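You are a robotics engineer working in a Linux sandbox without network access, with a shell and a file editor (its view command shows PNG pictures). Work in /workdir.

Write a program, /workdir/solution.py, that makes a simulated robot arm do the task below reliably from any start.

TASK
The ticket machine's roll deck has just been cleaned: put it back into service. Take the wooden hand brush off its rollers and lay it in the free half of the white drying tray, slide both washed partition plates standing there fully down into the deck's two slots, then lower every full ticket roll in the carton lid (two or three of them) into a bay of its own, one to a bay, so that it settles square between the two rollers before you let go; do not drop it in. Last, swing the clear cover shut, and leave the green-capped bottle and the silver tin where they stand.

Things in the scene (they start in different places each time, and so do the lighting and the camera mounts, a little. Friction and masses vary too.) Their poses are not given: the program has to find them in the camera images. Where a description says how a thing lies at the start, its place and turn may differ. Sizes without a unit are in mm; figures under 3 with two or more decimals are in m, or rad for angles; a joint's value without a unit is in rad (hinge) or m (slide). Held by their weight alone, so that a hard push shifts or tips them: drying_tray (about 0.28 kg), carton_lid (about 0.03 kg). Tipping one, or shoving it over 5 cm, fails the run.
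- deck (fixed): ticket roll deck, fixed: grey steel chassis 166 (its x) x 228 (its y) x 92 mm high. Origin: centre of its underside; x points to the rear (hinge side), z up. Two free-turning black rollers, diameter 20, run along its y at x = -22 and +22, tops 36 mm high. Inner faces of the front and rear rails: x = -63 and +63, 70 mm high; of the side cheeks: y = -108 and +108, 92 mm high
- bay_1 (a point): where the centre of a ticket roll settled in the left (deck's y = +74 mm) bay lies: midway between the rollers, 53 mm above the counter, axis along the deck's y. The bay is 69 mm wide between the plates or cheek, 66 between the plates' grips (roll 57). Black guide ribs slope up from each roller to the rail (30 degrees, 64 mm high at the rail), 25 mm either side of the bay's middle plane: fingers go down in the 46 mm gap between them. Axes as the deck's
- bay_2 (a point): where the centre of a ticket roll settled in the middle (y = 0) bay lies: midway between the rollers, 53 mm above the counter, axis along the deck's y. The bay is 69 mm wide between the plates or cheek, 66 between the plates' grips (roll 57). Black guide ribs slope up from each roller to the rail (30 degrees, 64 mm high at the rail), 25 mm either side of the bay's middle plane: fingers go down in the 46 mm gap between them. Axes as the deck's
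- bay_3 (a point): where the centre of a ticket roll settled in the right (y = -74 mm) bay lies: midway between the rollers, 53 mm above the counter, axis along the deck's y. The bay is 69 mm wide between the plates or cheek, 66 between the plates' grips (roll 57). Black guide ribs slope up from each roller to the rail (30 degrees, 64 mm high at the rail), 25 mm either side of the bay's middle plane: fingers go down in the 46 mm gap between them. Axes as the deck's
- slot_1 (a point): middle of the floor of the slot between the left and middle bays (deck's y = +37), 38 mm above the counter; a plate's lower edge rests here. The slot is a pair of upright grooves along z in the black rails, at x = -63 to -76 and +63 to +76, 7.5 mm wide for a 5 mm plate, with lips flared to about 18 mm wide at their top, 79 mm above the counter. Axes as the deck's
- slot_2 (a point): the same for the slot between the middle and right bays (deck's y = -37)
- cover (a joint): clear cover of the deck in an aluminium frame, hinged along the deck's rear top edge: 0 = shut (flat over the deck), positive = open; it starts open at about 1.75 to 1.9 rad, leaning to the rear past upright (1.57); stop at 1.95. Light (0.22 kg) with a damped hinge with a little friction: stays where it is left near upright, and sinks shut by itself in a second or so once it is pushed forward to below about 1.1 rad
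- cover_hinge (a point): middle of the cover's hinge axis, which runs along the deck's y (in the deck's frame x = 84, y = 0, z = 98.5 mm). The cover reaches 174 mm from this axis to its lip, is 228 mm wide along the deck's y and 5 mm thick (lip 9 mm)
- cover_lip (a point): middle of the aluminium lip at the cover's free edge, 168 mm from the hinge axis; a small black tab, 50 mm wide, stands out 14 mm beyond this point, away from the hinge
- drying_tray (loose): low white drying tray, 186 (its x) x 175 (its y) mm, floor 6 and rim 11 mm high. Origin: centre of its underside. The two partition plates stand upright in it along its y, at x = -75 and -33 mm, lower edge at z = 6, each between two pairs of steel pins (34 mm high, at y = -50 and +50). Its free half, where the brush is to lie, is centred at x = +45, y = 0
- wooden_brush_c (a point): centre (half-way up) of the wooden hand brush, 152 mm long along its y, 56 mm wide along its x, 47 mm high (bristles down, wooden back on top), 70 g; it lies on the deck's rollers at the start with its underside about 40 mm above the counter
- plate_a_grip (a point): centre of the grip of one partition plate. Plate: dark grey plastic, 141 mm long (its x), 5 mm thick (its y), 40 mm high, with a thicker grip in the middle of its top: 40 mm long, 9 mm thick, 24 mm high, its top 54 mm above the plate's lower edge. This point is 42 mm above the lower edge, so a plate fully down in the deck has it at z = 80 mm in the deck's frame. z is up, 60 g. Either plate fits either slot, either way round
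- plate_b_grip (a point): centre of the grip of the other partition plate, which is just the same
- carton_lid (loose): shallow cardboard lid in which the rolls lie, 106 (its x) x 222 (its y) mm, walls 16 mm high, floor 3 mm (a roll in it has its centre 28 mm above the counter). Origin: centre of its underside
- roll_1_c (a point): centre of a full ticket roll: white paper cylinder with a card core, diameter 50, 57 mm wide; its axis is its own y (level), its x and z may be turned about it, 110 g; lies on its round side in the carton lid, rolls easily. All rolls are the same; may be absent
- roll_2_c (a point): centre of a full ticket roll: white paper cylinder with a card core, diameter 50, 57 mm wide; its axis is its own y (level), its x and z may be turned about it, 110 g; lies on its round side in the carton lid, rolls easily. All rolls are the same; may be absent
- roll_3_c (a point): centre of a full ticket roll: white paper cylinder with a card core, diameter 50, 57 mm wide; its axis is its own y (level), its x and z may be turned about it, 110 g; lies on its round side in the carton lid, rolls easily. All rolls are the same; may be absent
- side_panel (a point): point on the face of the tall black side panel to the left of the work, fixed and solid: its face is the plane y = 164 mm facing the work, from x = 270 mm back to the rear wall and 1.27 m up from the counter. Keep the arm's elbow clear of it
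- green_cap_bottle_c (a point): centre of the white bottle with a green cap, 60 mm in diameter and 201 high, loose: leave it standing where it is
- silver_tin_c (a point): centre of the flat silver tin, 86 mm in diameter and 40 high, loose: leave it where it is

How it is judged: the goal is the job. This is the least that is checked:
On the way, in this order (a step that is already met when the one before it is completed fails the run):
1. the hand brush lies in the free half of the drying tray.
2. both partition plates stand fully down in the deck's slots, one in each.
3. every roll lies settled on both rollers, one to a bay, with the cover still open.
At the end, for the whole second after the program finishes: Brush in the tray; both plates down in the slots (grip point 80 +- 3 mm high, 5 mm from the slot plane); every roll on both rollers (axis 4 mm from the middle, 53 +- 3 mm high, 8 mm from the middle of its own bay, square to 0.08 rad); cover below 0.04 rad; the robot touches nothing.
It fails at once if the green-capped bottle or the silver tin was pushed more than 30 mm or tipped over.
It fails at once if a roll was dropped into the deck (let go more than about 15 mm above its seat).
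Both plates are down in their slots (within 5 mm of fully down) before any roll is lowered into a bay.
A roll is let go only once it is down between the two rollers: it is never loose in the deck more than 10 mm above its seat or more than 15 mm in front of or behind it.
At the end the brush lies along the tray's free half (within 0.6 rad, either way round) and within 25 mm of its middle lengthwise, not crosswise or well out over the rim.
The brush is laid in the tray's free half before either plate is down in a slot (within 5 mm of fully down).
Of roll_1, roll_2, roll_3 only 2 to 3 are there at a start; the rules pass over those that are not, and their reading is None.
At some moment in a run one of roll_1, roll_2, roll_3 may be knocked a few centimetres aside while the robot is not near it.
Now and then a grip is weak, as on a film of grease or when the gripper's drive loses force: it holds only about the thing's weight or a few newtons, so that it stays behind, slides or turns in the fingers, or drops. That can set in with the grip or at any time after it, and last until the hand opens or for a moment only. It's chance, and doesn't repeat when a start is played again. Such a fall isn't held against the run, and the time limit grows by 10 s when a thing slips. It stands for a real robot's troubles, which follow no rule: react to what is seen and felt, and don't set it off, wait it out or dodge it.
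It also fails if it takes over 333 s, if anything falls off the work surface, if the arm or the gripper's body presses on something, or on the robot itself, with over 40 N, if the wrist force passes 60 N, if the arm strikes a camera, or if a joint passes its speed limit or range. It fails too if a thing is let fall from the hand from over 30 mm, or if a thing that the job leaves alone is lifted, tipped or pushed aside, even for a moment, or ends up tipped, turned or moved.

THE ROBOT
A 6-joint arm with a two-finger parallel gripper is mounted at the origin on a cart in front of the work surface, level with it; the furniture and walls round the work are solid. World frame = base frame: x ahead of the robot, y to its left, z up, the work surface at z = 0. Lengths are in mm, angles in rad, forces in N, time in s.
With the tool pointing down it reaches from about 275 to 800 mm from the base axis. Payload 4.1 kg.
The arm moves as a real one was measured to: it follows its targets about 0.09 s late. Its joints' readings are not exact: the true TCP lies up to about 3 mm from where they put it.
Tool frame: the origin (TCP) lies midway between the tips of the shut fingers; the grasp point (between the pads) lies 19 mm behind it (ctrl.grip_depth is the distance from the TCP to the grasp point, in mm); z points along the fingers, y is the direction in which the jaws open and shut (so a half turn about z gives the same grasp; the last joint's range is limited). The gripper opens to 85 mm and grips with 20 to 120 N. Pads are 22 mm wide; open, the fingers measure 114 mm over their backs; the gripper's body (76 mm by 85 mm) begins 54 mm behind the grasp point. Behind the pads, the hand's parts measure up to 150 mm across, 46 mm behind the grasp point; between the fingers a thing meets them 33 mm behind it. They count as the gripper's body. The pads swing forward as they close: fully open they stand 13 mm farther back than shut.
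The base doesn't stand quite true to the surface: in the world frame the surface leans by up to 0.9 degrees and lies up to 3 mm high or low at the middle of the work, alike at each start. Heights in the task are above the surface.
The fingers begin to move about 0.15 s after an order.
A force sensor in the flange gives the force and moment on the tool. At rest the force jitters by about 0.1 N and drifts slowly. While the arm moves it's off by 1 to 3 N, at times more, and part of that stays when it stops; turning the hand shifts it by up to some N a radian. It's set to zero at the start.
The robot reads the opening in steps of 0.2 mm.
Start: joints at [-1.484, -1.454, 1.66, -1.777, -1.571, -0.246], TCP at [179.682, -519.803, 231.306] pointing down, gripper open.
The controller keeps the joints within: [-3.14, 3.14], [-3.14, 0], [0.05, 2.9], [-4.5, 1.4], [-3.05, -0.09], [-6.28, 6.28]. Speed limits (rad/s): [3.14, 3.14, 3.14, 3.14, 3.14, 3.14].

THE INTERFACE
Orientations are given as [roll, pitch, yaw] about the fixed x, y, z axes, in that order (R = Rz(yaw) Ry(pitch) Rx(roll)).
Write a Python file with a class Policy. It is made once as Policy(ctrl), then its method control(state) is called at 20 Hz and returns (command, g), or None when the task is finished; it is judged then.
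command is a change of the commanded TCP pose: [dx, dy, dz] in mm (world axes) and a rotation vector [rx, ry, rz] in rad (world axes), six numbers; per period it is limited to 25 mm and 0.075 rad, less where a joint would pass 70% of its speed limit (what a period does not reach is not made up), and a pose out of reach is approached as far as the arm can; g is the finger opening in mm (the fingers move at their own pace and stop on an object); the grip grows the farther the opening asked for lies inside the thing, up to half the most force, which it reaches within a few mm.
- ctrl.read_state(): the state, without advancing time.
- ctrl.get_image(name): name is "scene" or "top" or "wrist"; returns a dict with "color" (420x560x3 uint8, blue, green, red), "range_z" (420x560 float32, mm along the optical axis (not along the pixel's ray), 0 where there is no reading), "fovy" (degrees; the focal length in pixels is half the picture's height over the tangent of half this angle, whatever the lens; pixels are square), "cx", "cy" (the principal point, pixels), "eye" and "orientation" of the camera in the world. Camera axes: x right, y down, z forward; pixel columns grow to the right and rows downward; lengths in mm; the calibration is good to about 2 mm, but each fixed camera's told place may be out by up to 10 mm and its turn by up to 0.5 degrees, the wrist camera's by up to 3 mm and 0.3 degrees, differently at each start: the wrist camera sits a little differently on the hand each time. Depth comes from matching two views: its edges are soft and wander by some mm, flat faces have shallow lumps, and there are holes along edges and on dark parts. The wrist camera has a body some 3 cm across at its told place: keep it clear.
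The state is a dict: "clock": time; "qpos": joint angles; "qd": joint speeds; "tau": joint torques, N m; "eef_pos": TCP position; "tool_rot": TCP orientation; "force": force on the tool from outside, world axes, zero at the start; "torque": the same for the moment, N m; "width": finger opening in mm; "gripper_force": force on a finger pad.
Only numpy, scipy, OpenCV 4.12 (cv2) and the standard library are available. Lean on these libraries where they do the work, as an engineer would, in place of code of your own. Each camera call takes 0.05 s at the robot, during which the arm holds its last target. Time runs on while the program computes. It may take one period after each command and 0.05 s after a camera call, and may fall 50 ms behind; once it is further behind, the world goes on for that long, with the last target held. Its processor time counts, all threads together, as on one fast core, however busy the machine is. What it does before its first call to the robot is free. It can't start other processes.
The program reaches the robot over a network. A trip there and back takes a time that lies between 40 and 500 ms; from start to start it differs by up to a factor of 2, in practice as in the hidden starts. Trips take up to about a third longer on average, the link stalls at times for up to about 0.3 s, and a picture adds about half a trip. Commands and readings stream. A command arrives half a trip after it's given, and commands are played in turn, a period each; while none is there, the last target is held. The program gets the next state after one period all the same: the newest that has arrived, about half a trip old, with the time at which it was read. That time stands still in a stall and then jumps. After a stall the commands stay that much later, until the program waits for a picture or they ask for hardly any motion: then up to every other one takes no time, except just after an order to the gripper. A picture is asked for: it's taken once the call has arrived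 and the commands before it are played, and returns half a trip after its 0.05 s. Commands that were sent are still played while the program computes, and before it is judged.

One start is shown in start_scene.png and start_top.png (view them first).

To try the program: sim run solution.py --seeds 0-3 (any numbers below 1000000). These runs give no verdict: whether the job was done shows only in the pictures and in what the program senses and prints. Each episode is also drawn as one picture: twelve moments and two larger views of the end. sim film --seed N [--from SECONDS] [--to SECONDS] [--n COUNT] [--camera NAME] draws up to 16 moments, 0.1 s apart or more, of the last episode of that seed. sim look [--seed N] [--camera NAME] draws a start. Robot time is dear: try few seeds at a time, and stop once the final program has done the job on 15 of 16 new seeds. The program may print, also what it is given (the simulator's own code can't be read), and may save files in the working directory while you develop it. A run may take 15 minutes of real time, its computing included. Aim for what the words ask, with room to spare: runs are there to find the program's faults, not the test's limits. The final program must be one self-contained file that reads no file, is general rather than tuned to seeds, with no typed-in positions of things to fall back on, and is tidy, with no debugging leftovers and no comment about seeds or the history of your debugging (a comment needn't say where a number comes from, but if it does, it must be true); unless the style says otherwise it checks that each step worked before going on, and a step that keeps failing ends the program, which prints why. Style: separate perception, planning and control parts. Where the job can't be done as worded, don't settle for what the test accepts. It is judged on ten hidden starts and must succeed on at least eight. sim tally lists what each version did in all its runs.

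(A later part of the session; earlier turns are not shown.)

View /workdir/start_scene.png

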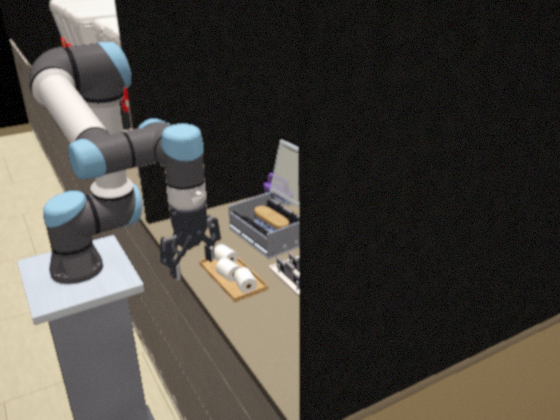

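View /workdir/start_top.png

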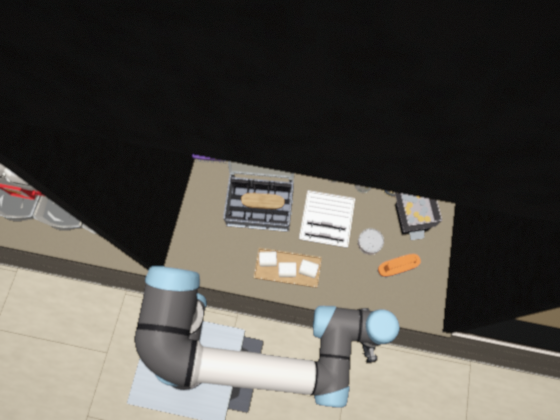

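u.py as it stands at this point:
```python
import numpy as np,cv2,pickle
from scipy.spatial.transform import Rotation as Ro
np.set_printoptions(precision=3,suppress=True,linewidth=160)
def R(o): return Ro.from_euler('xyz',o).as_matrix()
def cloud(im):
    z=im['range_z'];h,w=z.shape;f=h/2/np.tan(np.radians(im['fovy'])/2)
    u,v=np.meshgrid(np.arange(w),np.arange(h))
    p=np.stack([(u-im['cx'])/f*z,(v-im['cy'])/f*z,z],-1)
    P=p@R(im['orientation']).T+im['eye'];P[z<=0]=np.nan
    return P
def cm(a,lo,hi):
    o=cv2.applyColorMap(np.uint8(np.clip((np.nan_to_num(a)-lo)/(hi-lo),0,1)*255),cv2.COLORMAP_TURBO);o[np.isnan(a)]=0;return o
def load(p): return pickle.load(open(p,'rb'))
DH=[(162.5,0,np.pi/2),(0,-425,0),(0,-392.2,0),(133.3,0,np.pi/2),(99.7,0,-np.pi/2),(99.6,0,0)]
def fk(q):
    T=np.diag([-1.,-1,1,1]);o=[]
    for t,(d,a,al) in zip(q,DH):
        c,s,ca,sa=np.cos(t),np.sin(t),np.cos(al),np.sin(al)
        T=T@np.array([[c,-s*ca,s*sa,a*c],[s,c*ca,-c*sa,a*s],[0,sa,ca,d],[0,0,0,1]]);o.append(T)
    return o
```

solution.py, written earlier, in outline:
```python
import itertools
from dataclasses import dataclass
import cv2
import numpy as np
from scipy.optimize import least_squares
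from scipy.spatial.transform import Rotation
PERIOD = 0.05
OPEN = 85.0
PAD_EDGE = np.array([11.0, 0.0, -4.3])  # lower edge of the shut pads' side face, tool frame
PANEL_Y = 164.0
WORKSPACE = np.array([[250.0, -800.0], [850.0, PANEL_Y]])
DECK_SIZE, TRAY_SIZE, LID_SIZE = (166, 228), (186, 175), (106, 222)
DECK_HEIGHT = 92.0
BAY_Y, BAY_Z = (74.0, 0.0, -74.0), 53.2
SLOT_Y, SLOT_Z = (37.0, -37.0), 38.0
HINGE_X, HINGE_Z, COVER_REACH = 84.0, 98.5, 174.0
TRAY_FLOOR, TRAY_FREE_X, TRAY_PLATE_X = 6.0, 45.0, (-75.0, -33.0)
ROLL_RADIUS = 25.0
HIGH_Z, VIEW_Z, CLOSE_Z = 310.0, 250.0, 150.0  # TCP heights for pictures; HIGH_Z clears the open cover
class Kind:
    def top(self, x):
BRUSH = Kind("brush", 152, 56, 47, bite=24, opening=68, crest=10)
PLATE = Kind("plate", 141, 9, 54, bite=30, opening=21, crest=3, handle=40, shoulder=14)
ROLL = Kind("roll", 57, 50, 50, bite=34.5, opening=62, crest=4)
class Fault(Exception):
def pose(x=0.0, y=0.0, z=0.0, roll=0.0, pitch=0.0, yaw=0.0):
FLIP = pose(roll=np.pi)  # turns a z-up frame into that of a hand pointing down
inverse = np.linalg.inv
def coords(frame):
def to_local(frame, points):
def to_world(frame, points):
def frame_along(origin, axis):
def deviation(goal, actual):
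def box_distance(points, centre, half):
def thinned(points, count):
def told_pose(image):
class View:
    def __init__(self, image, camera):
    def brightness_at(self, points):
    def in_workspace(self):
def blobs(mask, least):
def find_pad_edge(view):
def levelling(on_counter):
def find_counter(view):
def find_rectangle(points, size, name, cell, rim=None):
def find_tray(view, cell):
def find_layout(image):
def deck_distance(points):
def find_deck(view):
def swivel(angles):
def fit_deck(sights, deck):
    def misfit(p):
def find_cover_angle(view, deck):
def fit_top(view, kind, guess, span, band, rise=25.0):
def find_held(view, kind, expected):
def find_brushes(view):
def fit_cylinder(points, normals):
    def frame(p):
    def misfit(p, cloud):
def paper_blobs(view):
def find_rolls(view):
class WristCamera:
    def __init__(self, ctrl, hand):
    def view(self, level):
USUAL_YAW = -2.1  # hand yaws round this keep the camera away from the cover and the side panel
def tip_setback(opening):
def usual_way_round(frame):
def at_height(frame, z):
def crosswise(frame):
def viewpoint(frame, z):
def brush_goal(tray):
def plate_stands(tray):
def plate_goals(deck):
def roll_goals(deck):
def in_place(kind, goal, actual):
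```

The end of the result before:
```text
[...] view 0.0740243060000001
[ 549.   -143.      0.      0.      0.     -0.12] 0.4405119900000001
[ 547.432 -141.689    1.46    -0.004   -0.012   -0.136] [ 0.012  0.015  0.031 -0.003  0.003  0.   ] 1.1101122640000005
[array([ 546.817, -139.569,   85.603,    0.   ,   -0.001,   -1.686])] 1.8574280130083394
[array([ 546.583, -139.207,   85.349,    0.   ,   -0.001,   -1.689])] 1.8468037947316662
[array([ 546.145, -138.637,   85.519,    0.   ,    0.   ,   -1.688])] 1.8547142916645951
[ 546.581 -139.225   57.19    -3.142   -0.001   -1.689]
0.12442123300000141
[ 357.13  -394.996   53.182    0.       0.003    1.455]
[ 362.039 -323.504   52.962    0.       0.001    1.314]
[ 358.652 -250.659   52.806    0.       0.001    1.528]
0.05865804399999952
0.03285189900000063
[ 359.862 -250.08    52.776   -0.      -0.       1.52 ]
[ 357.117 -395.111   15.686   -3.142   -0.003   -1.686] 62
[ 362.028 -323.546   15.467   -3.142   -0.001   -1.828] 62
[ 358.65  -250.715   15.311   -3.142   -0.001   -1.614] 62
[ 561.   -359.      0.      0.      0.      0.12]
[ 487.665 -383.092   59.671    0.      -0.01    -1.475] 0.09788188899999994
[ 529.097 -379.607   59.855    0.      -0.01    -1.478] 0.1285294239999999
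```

```bash
cd /workdir; cat > rec.txt <<'E'


import pickle, traceback
_Base = Policy
class _Ctrl:
    def __init__(s, c): s.c = c; s.ims = []; s.pol = None
    def read_state(s): return s.c.read_state()
    def get_image(s, n):
        im = s.c.get_image(n); a = s.pol.arm; j = s.pol.job
        s.ims.append(dict(im, name=n, t=a.state['clock'], level=a.level, hand=a.hand, mount=j.camera and (j.camera.told_mount, j.camera.mount), deck=j.deck, tray=j.tray))
        return im
_fh = find_held
def find_held(v, k, e):
    r = _fh(v, k, e); print('   held', k.name, None if r is None else np.round(coords(inverse(e) @ r)[[0, 2, 4]], 2)); return r
_ip = in_place
def in_place(k, g, a):
    if a is not None and np.linalg.norm(deviation(g, a)[0]) < 35: print('   place', k.name, *[np.round(x, 3) for x in deviation(g, a)])
    return _ip(k, g, a)
_fd = Arm.feel_down
def _feel(s, z, *a, **k):
    f = yield from _fd(s, z, *a, **k); print('   feel', round(s.hand[2, 3] - z, 2), None if f is None else np.round(f, 1), 'w', round(s.state['width'], 1), round(s.state['gripper_force'])); return f
Arm.feel_down = _feel
class Policy(_Base):
    def __init__(s, c):
        s.c = _Ctrl(c); s.c.pol = s; s.log = []
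        s.arm = Arm(c.read_state()); s.job = Job(s.c, s.arm); s.commands = s.job.run()
    def control(s, st):
        try: r = _Base.control(s, st)
        except Exception: print(traceback.format_exc()); r = None
        s.log.append((st, s.arm.hand, s.arm.measured, s.arm.opening))
        if r is None or len(s.log) % 400 == 0 and PERIODIC:
            k = 'd/r_%.2f.pkl' % s.c.ims[0]['eye'][2]; pickle.dump((s.c.ims, s.log), open(k, 'wb'))
            if r is None: print(k)
        return r
PERIODIC = True
E
cat solution.py rec.txt > dev.py; time sim run dev.py --seeds 0
```

```text
seed 0: ran (122.65 s, 0.88 s of it while the program computed)
  peaks (forces smoothed over 0.04 s; joint_speed as a share of its limit): {'wrist_N': 16.66, 'joint_speed': 0.45}
  printed:
     12.3 s: finding the work: done
       held brush [-1.5  -0.29  0.  ]
       held brush [ 0.   -0.13  0.  ]
       feel 0.19 [-0.8  1.3  6. ] w 49.6 61
       place brush [ 1.679 -0.567 -0.029] 0.003
     30.4 s: laying the brush in the tray: done
       held plate [-0.   -0.11  0.  ]
       held plate [0.   0.07 0.  ]
       feel -0.83 [-2.   0.2  8. ] w 8.0 60
       place plate [-0.    -0.09  -0.637] 0.008
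     48.1 s: fitting plate 1: done
       held plate [ 1.   -0.46  0.  ]
       held plate [-0.5   0.04  0.  ]
       feel -4.02 None w 8.7 27
       place plate [-0.     0.13  -0.562] 0.004
     68.5 s: fitting plate 2: done
       held roll [ 0.   -0.86  0.  ]
       held roll [ 0.   -0.17  0.  ]
       feel -1.1 [-2.8  0.6  7.6] w 47.8 62
       place roll [ 0.043  0.19  -0.362] 0.002
     88.5 s: loading roll 1: done
       held roll [-0.   -0.88  0.  ]
       held roll [ 0.   -0.08  0.  ]
       feel -0.64 [-2.6  1.9  6.9] w 47.8 62
       place roll [-0.135  0.239 -0.382] 0.004
       place roll [-0.614 -0.079 -0.281] 0.012
    108.0 s: loading roll 2: done
    120.8 s: shutting the cover: done
    120.8 s: the job is done
    d/r_1696.79.pkl
seed 0 drawn, picture: /workdir/pics/film_16_0.png
1 run

real	3m16.052s
user	0m0.037s
sys	0m0.021s
```

View /workdir/pics/film_16_0.png

```bash
cd /workdir; cat > h.py <<'E'
import glob,time,pickle,numpy as np,sys
from solution import *
from u import cm
np.set_printoptions(precision=2,suppress=True,linewidth=170)
ld=lambda f:pickle.load(open(f,'rb'))
c=lambda f:None if f is None else coords(f)
def V(i): return View(i,i['level']@told_pose(i)@inverse(i['mount'][0])@i['mount'][1])
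def sheet(ims,ks,w=6,s=.5):
    T=[]
    for k in ks:
        a=cv2.resize(ims[k]['color'],None,fx=s,fy=s,interpolation=cv2.INTER_AREA);cv2.putText(a,f"{k} {ims[k]['t']:.1f}",(3,15),0,.5,(0,0,255),2);T.append(a)
    while len(T)%w:T.append(0*a)
    cv2.imwrite('m.png',np.vstack([np.hstack(T[i:i+w]) for i in range(0,len(T),w)]))
def show(log,a,b,n=1):
    for st,h,m,g in log[::n]:
        if a<=st['clock']<=b:print(f"{st['clock']:.2f}",h[:3,3],f"{m[2,3]:.1f}",st['force'],f"g{g:.0f} w{st['width']:.1f} F{st['gripper_force']:.0f}")
E
python3 -c "
from h import *
ims,log=ld('d/r_1696.79.pkl');sheet(ims,range(1,len(ims)))
for k,i in enumerate(ims):
  if i['t']>68:print(k,[c(r)[[0,1,2,5]] for r in find_rolls(V(i))])
show(log,53,68,4);print();show(log,45,46.6);print();show(log,112,119,4)
"
```

View /workdir/m.png

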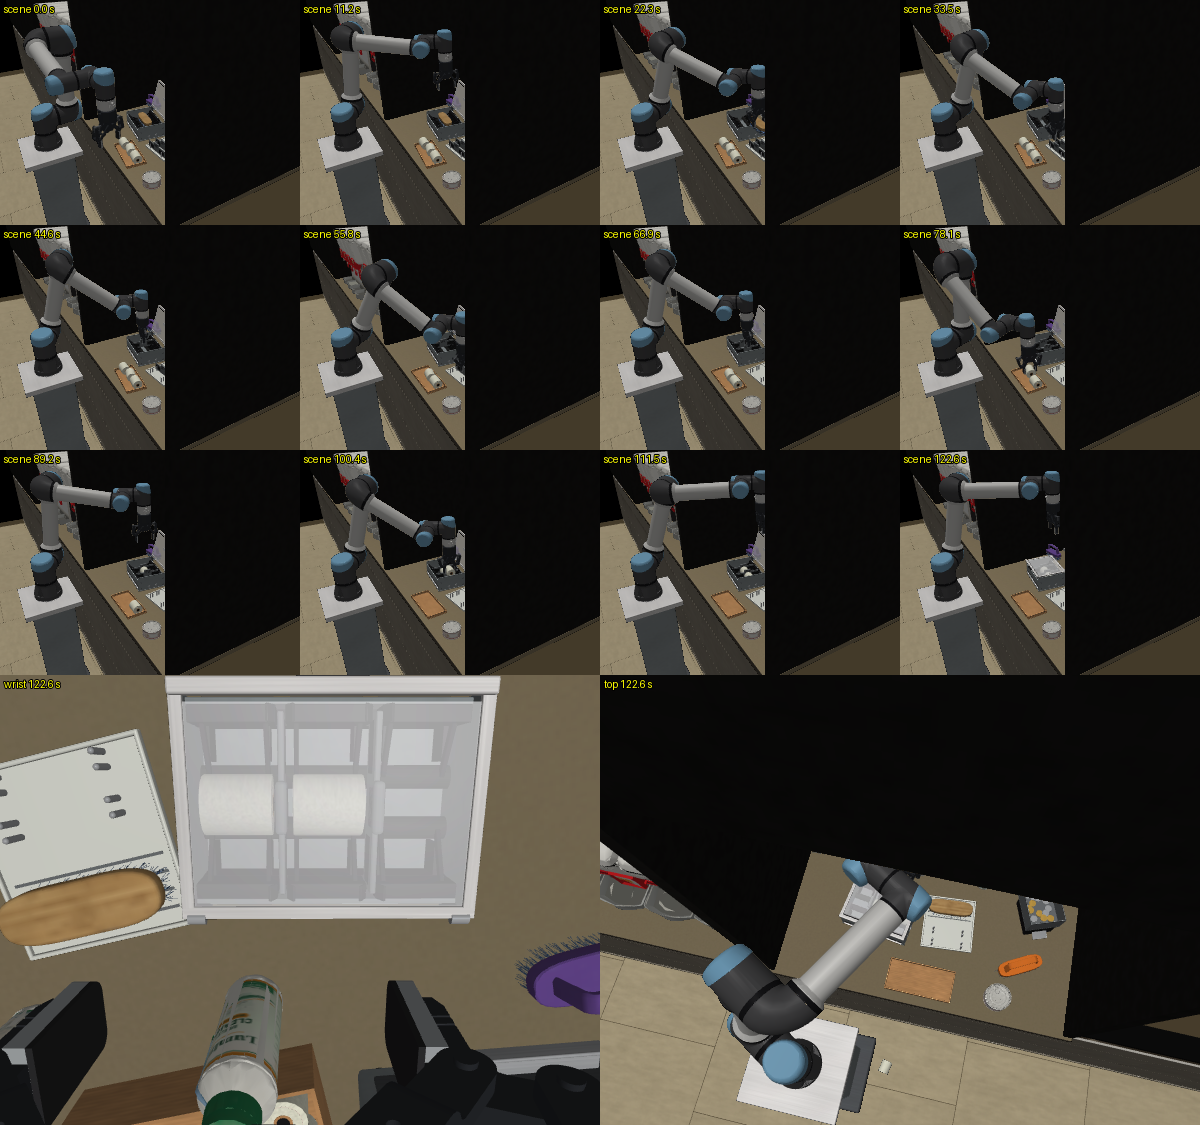

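```text
20 []
21 [array([ 356.23, -393.65,   53.24,    1.54]), array([ 358.52, -322.8 ,   53.05,    1.4 ])]
22 [array([ 356.37, -394.1 ,   53.08,    1.54]), array([ 358.36, -322.81,   52.92,   -1.74])]
23 [array([ 356.35, -389.52,   52.7 ,   -1.6 ]), array([ 357.87, -325.41,   66.88,    1.4 ])]
24 [array([ 546.81, -144.3 ,  122.96,    1.44])]
25 [array([ 547.38, -141.73,   77.84,    1.44])]
26 [array([ 356.39, -393.69,   53.32,   -1.6 ])]
27 [array([ 355.91, -394.52,   53.07,    1.55])]
28 [array([ 355.84, -397.11,   67.02,    1.55])]
29 [array([ 536.71, -217.56,  122.97,    1.44])]
30 [array([ 537.1 , -214.35,   77.92,   -1.72]), array([ 547.45, -141.56,   77.82,    1.44])]
31 [array([ 547.13, -140.92,   77.88,    1.45]), array([ 537.08, -213.67,   77.84,   -1.71])]
32 []
53.07 [ 527.81 -378.5    93.11] 136.9 [0.42 0.19 0.63] g21 w21.2 F0
53.27 [ 527.81 -378.5    76.15] 105.1 [ 1.42 -0.41  0.32] g21 w21.1 F0
53.45 [ 527.81 -378.5    74.99] 81.7 [0.55 0.11 0.72] g21 w21.1 F0
53.66 [ 527.81 -378.5    74.95] 75.0 [ 1.17 -0.2  -0.53] g21 w21.1 F0
53.87 [ 527.81 -378.5    72.33] 75.0 [ 1.07 -0.63 -0.42] g21 w21.1 F0
54.07 [ 527.81 -378.5    64.99] 74.0 [ 0.87 -0.44  0.6 ] g21 w21.1 F0
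54.26 [ 527.81 -378.5    56.99] 68.4 [ 0.78 -0.52  0.97] g21 w21.1 F0
54.46 [ 527.81 -378.5    48.99] 60.8 [ 1.01  0.79 -0.33] g21 w21.1 F0
54.65 [ 527.81 -378.5    40.99] 53.1 [ 0.72 -0.44  0.05] g21 w21.1 F0
54.86 [ 527.81 -378.5    33.42] 44.8 [ 0.71  0.2  -0.24] g21 w21.1 F0
55.06 [ 527.81 -378.5    30.11] 37.2 [ 0.47  0.06 -0.54] g21 w21.1 F0
55.26 [ 527.81 -378.5    29.99] 31.2 [0.6  0.15 0.  ] g21 w21.1 F0
55.46 [ 527.81 -378.5    29.99] 30.0 [ 1.37  0.58 -0.07] g0 w21.1 F0
55.67 [ 527.81 -378.5    29.99] 30.0 [1.36 0.44 0.19] g0 w17.5 F0
55.85 [ 527.81 -378.5    29.99] 30.1 [1.21 0.32 1.18] g0 w8.0 F60
56.06 [ 527.81 -378.5    32.17] 30.1 [1.24 0.51 0.34] g0 w8.5 F28
56.26 [ 527.81 -378.5    41.01] 30.3 [ 1.44  0.21 -1.  ] g0 w8.5 F27
56.46 [ 527.81 -378.5    44.93] 36.0 [ 0.82 -0.33 -0.96] g0 w8.5 F27
56.65 [ 527.81 -378.5    44.99] 43.6 [ 0.63  0.55 -0.23] g0 w8.5 F27
57.16 [ 527.81 -378.5    48.25] 44.9 [ 0.59  0.15 -0.52] g0 w8.5 F27
57.36 [ 527.81 -378.5    75.18] 45.6 [ 0.96 -0.1  -1.35] g0 w8.5 F27
57.55 [ 527.59 -378.09  114.24] 60.3 [ 1.3  -0.56 -0.56] g0 w8.5 F27
57.76 [ 522.8  -368.53  136.85] 97.4 [ 1.4   0.08 -1.55] g0 w8.5 F27
57.95 [ 519.44 -346.24  138.74] 129.2 [ 1.43 -0.96 -0.4 ] g0 w8.5 F27
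58.15 [ 522.61 -321.58  138.74] 138.6 [ 0.78 -0.71  0.35] g0 w8.5 F27
58.33 [ 526.16 -296.86  138.74] 138.7 [ 3.37 -0.83  0.14] g0 w8.5 F27
58.55 [ 529.7  -272.13  138.74] 138.7 [ 2.48 -2.17 -0.19] g0 w8.5 F27
58.75 [ 533.25 -247.41  138.74] 138.7 [ 3.45 -3.84 -0.74] g0 w8.5 F27
58.94 [ 536.79 -222.68  138.74] 138.7 [ 4.7  -4.71 -0.66] g0 w8.5 F27
59.15 [ 540.32 -198.06  138.58] 138.7 [ 4.63 -6.71 -0.1 ] g0 w8.5 F27
59.36 [ 542.79 -180.85  128.46] 138.7 [ 3.49 -7.02 -0.16] g0 w8.5 F27
59.53 [ 543.14 -178.45  115.42] 136.1 [ 3.03 -8.53 -0.3 ] g0 w8.5 F27
59.75 [ 543.14 -178.45  114.74] 119.9 [ 3.77 -8.26 -1.08] g0 w8.5 F27
59.96 [ 543.13 -178.45  114.74] 114.7 [ 3.66 -8.94 -0.4 ] g0 w8.5 F27
60.44 [ 542.84 -178.41  114.72] 114.7 [ 3.7  -8.74 -0.37] g0 w8.5 F27
60.64 [ 542.64 -178.38  114.7 ] 114.7 [ 3.73 -9.15 -0.44] g0 w8.5 F27
60.85 [ 542.64 -178.38  111.1 ] 114.6 [ 3.64 -9.29 -0.57] g0 w8.5 F27
61.04 [ 542.64 -178.38  107.5 ] 112.6 [ 3.88 -9.05 -0.26] g0 w8.5 F27
61.24 [ 542.64 -178.38  103.9 ] 109.0 [ 3.97 -8.77 -0.86] g0 w8.5 F27
61.43 [ 542.64 -178.38  100.3 ] 105.6 [ 2.7 -8.7  0.1] g0 w8.5 F27
61.65 [ 542.64 -178.38   96.7 ] 101.7 [ 3.08 -8.29 -0.81] g0 w8.5 F27
61.85 [ 542.64 -178.38   93.1 ] 98.1 [ 3.91 -7.73 -1.22] g0 w8.5 F27
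62.04 [ 542.64 -178.38   89.5 ] 95.5 [ 3.65 -7.8  -0.34] g0 w8.5 F27
62.25 [ 542.64 -178.38   85.9 ] 91.8 [ 2.95 -8.76 -0.26] g0 w8.5 F27
62.43 [ 542.64 -178.38   82.3 ] 88.5 [ 2.59 -8.62 -0.21] g0 w8.5 F27
62.64 [ 542.64 -178.38   78.7 ] 84.7 [ 2.97 -8.57 -0.04] g0 w8.5 F27
62.85 [ 542.64 -178.38   75.1 ] 81.0 [ 3.15 -8.46 -0.89] g0 w8.5 F27
63.05 [ 542.64 -178.38   71.5 ] 77.4 [ 2.53 -8.3   0.56] g0 w8.5 F27
63.23 [ 542.64 -178.38   68.06] 74.1 [ 3.15 -8.47 -0.28] g0 w8.5 F27
63.43 [ 542.64 -178.38   65.84] 70.5 [ 3.03 -8.18 -0.08] g0 w8.5 F27
63.64 [ 542.64 -178.38   64.54] 67.2 [ 2.97 -9.02 -0.7 ] g0 w8.5 F27
63.85 [ 542.64 -178.38   63.76] 65.2 [ 3.32 -8.46 -0.58] g0 w8.5 F27
64.03 [ 542.64 -178.38   63.06] 64.3 [ 3.41 -8.6  -0.53] g0 w8.5 F27
64.25 [ 542.64 -178.38   62.36] 63.4 [ 2.98 -8.88 -0.12] g0 w8.5 F27
64.44 [ 542.64 -178.38   61.66] 62.8 [ 3.   -9.    0.48] g0 w8.5 F27
64.64 [ 542.64 -178.38   60.96] 62.1 [ 3.04 -8.99  0.26] g0 w8.5 F27
64.83 [ 542.64 -178.38   60.26] 61.6 [ 2.39 -8.21  3.19] g0 w8.5 F28
65.04 [ 542.64 -178.38   59.56] 61.0 [ 3.21 -8.55  3.15] g0 w8.7 F27
65.25 [ 542.64 -178.38   58.86] 60.2 [ 3.19 -8.54  2.79] g0 w8.7 F27
65.45 [ 542.64 -178.38   58.68] 59.5 [ 3.41 -8.23  2.78] g0 w8.7 F27
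65.57 [ 542.64 -178.38   58.68] 59.1 [ 3.08 -8.09  3.18] g0 w8.7 F27
65.85 [ 542.64 -178.38   58.68] 58.9 [ 3.15 -7.99  3.02] g21 w8.7 F27
66.04 [ 542.64 -178.38   58.68] 58.9 [ 3.48 -8.04  3.32] g21 w8.7 F27
66.25 [ 542.64 -178.38   58.68] 58.7 [ 3.14 -8.78  0.79] g21 w18.2 F0
66.44 [ 542.64 -178.38   63.41] 58.7 [ 3.33 -8.4   0.52] g21 w21.1 F0
66.64 [ 542.64 -178.38   84.68] 59.4 [ 3.28 -8.86  0.19] g21 w21.1 F0
66.85 [ 542.64 -178.38  110.68] 72.2 [ 2.99 -8.44 -1.31] g21 w21.1 F0
67.04 [ 542.64 -178.38  136.01] 96.1 [ 3.34 -8.73 -0.58] g21 w21.1 F0
67.25 [ 542.64 -178.38  149.23] 123.2 [ 3.04 -8.39  0.69] g21 w21.1 F0
67.44 [ 542.64 -178.38  150.  ] 143.9 [ 3.3  -8.01  0.49] g21 w21.1 F0
67.64 [ 542.64 -178.38  150.25] 150.0 [ 2.91 -8.69 -0.24] g85 w21.1 F0
67.84 [ 542.69 -178.8   166.82] 150.0 [ 3.31 -8.74 -0.27] g85 w21.1 F0

45.03 [ 552.25 -105.     61.5 ] 61.5 [ 0.56 -7.98  8.96] g0 w8.0 F60
45.08 [ 552.25 -105.     61.5 ] 61.4 [ 0.02 -7.99 10.67] g0 w8.0 F61
45.13 [ 552.25 -105.     61.5 ] 61.4 [-0.49 -8.05 12.73] g0 w8.0 F61
45.18 [ 552.25 -105.     61.5 ] 61.4 [-1.17 -7.56 14.86] g0 w8.0 F61
45.23 [ 552.25 -105.     61.5 ] 61.4 [ 0.52 -8.46  9.77] g0 w8.0 F61
45.28 [ 552.25 -105.     61.5 ] 61.6 [ 3.3  -8.81  0.23] g0 w8.0 F60
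45.33 [ 552.25 -105.     61.5 ] 61.6 [ 3.12 -8.81  0.23] g0 w8.0 F60
45.35 [ 552.25 -105.     61.5 ] 61.6 [ 3.06 -9.01  0.35] g0 w8.0 F60
45.44 [ 552.25 -105.     61.5 ] 61.6 [ 3.19 -9.06  0.46] g21 w8.0 F60
45.49 [ 552.25 -105.     61.5 ] 61.6 [ 3.46 -9.13  0.74] g21 w8.0 F60
45.54 [ 552.25 -105.     61.5 ] 61.7 [ 3.26 -9.06  0.55] g21 w8.0 F60
45.56 [ 552.25 -105.     61.5 ] 61.6 [ 3.14 -9.06  0.64] g21 w8.0 F60
45.56 [ 552.25 -105.     61.5 ] 61.6 [ 3.14 -9.06  0.64] g21 w8.0 F60
45.68 [ 552.25 -105.     61.5 ] 61.6 [ 2.81 -9.02  0.55] g21 w8.0 F60
45.74 [ 552.25 -105.     61.5 ] 61.6 [ 3.   -9.07  0.09] g21 w8.7 F28
45.78 [ 552.25 -105.     61.5 ] 61.6 [ 2.63 -8.81 -0.29] g21 w13.9 F0
45.84 [ 552.25 -105.     61.62] 61.5 [ 2.61 -8.93 -0.11] g21 w20.6 F0
45.88 [ 552.25 -105.     62.2 ] 61.5 [ 2.66 -8.85 -0.3 ] g21 w20.9 F0
45.94 [ 552.25 -105.     63.62] 61.5 [ 2.89 -8.79 -0.55] g21 w21.1 F0
45.98 [ 552.25 -105.     66.22] 61.5 [ 2.77 -8.78 -0.17] g21 w21.1 F0
46.04 [ 552.25 -105.     70.12] 61.5 [ 2.93 -8.87 -0.39] g21 w21.1 F0
46.08 [ 552.25 -105.     75.2 ] 61.5 [ 2.78 -8.93 -0.45] g21 w21.1 F0
46.14 [ 552.25 -105.     81.12] 61.6 [ 2.64 -8.57 -0.38] g21 w21.1 F0
46.18 [ 552.25 -105.     87.5 ] 61.8 [ 2.78 -8.86 -0.62] g21 w21.1 F0
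46.24 [ 552.25 -105.     94.  ] 62.8 [ 2.84 -8.93 -0.67] g21 w21.1 F0
46.29 [ 552.25 -105.    100.5 ] 64.5 [ 3.31 -8.78 -1.6 ] g21 w21.1 F0
46.33 [ 552.25 -105.    107.  ] 66.9 [ 2.92 -8.71 -1.38] g21 w21.1 F0
46.39 [ 552.25 -105.    113.5 ] 71.6 [ 2.36 -8.57 -1.11] g21 w21.1 F0
46.43 [ 552.25 -105.    120.  ] 75.9 [ 2.96 -7.83 -1.74] g21 w21.1 F0
46.49 [ 552.25 -105.    126.45] 82.8 [ 3.3  -7.28 -1.19] g21 w21.1 F0
46.53 [ 552.25 -105.    132.65] 88.1 [ 3.43 -9.2  -0.37] g21 w21.1 F0
46.59 [ 552.25 -105.    138.25] 95.7 [ 3.91 -8.95  0.86] g21 w21.1 F0

112.04 [ 697.87 -238.14  309.95] 309.7 [ 3.2  -7.78  0.12] g0 w0.0 F0
112.22 [ 697.87 -238.14  306.68] 310.0 [ 3.14 -7.51 -0.02] g0 w0.0 F0
112.42 [ 697.87 -238.14  297.5 ] 309.3 [ 3.01 -8.21 -0.27] g0 w0.0 F0
112.64 [ 697.87 -238.14  287.5 ] 301.8 [ 2.81 -9.06  0.27] g0 w0.0 F0
112.83 [ 697.87 -238.14  277.5 ] 292.3 [ 3.24 -8.32 -0.39] g0 w0.0 F0
113.04 [ 697.87 -238.14  267.5 ] 282.2 [ 3.13 -8.74  0.3 ] g0 w0.0 F0
113.23 [ 697.87 -238.14  257.5 ] 272.7 [ 4.13 -8.76 -0.09] g0 w0.0 F0
113.44 [ 697.87 -238.14  247.69] 262.3 [ 2.9  -8.7  -0.27] g0 w0.0 F0
113.63 [ 697.87 -238.14  242.08] 252.7 [ 3.11 -8.31  0.29] g0 w0.0 F0
113.83 [ 697.87 -238.14  241.62] 244.2 [ 3.42 -8.2   0.61] g0 w0.0 F0
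114.04 [ 697.5  -238.08  241.67] 241.6 [ 3.31 -8.79  0.09] g0 w0.0 F0
114.24 [ 690.61 -237.14  242.5 ] 241.6 [ 3.44 -9.15  0.16] g0 w0.0 F0
114.42 [ 677.21 -235.29  244.11] 241.8 [ 3.68 -8.53  0.27] g0 w0.0 F0
114.64 [ 663.44 -233.39  245.77] 243.4 [ 5.24 -8.15  1.39] g0 w0.0 F1
114.83 [ 649.67 -231.49  247.4 ] 245.1 [ 4.18 -8.75  0.61] g0 w0.0 F1
115.04 [ 635.85 -229.59  248.22] 246.8 [ 4.23 -8.35  0.52] g0 w0.0 F0
115.23 [ 622.01 -227.68  247.74] 248.0 [ 4.09 -8.34  0.78] g0 w0.0 F0
115.44 [ 608.28 -225.79  245.95] 248.2 [ 3.57 -8.18  0.65] g0 w0.0 F0
115.63 [ 594.77 -223.92  242.89] 247.1 [ 4.28 -8.35 -0.03] g0 w0.0 F0
115.83 [ 581.61 -222.11  238.56] 244.8 [ 3.57 -8.96 -0.09] g0 w0.0 F0
116.03 [ 568.9  -220.36  233.02] 241.0 [ 3.35 -8.47  0.08] g0 w0.0 F0
116.16 [ 556.76 -218.69  226.3 ] 238.0 [ 3.14 -8.89  0.47] g0 w0.0 F0
116.44 [ 545.29 -217.1   218.47] 231.6 [ 2.89 -9.03  0.01] g0 w0.0 F0
116.63 [ 534.59 -215.63  209.59] 228.1 [ 2.99 -8.16  0.11] g0 w0.0 F0
116.83 [ 525.07 -214.32  200.16] 220.7 [ 3.57 -7.98  0.18] g0 w0.0 F0
117.04 [ 520.61 -213.7   195.37] 211.7 [ 3.74 -8.08 -0.32] g0 w0.0 F0
117.24 [ 520.39 -213.67  195.13] 202.2 [ 3.23 -8.51  0.5 ] g0 w0.0 F0
117.43 [ 520.39 -213.67  195.13] 196.1 [ 3.14 -8.83  0.51] g0 w0.0 F0
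117.62 [ 520.39 -213.67  199.38] 195.2 [ 3.57 -8.87 -0.25] g0 w0.0 F0
117.84 [ 520.39 -213.67  234.38] 195.7 [ 3.58 -9.09 -0.64] g0 w0.0 F0
118.03 [ 522.09 -212.92  284.27] 212.4 [ 3.18 -7.15 -1.72] g0 w0.0 F0
118.23 [ 546.96 -201.94  308.79] 259.0 [ 3.29 -7.79 -0.82] g0 w0.0 F0
118.44 [ 577.58 -188.42  310.  ] 301.4 [ 1.08 -9.13  1.45] g0 w0.0 F0
118.64 [ 581.36 -186.75  310.  ] 310.1 [ 4.   -8.15  0.38] g0 w0.0 F0
118.84 [ 581.36 -186.75  310.  ] 309.9 [ 2.62 -8.64 -0.3 ] g0 w0.0 F0
```

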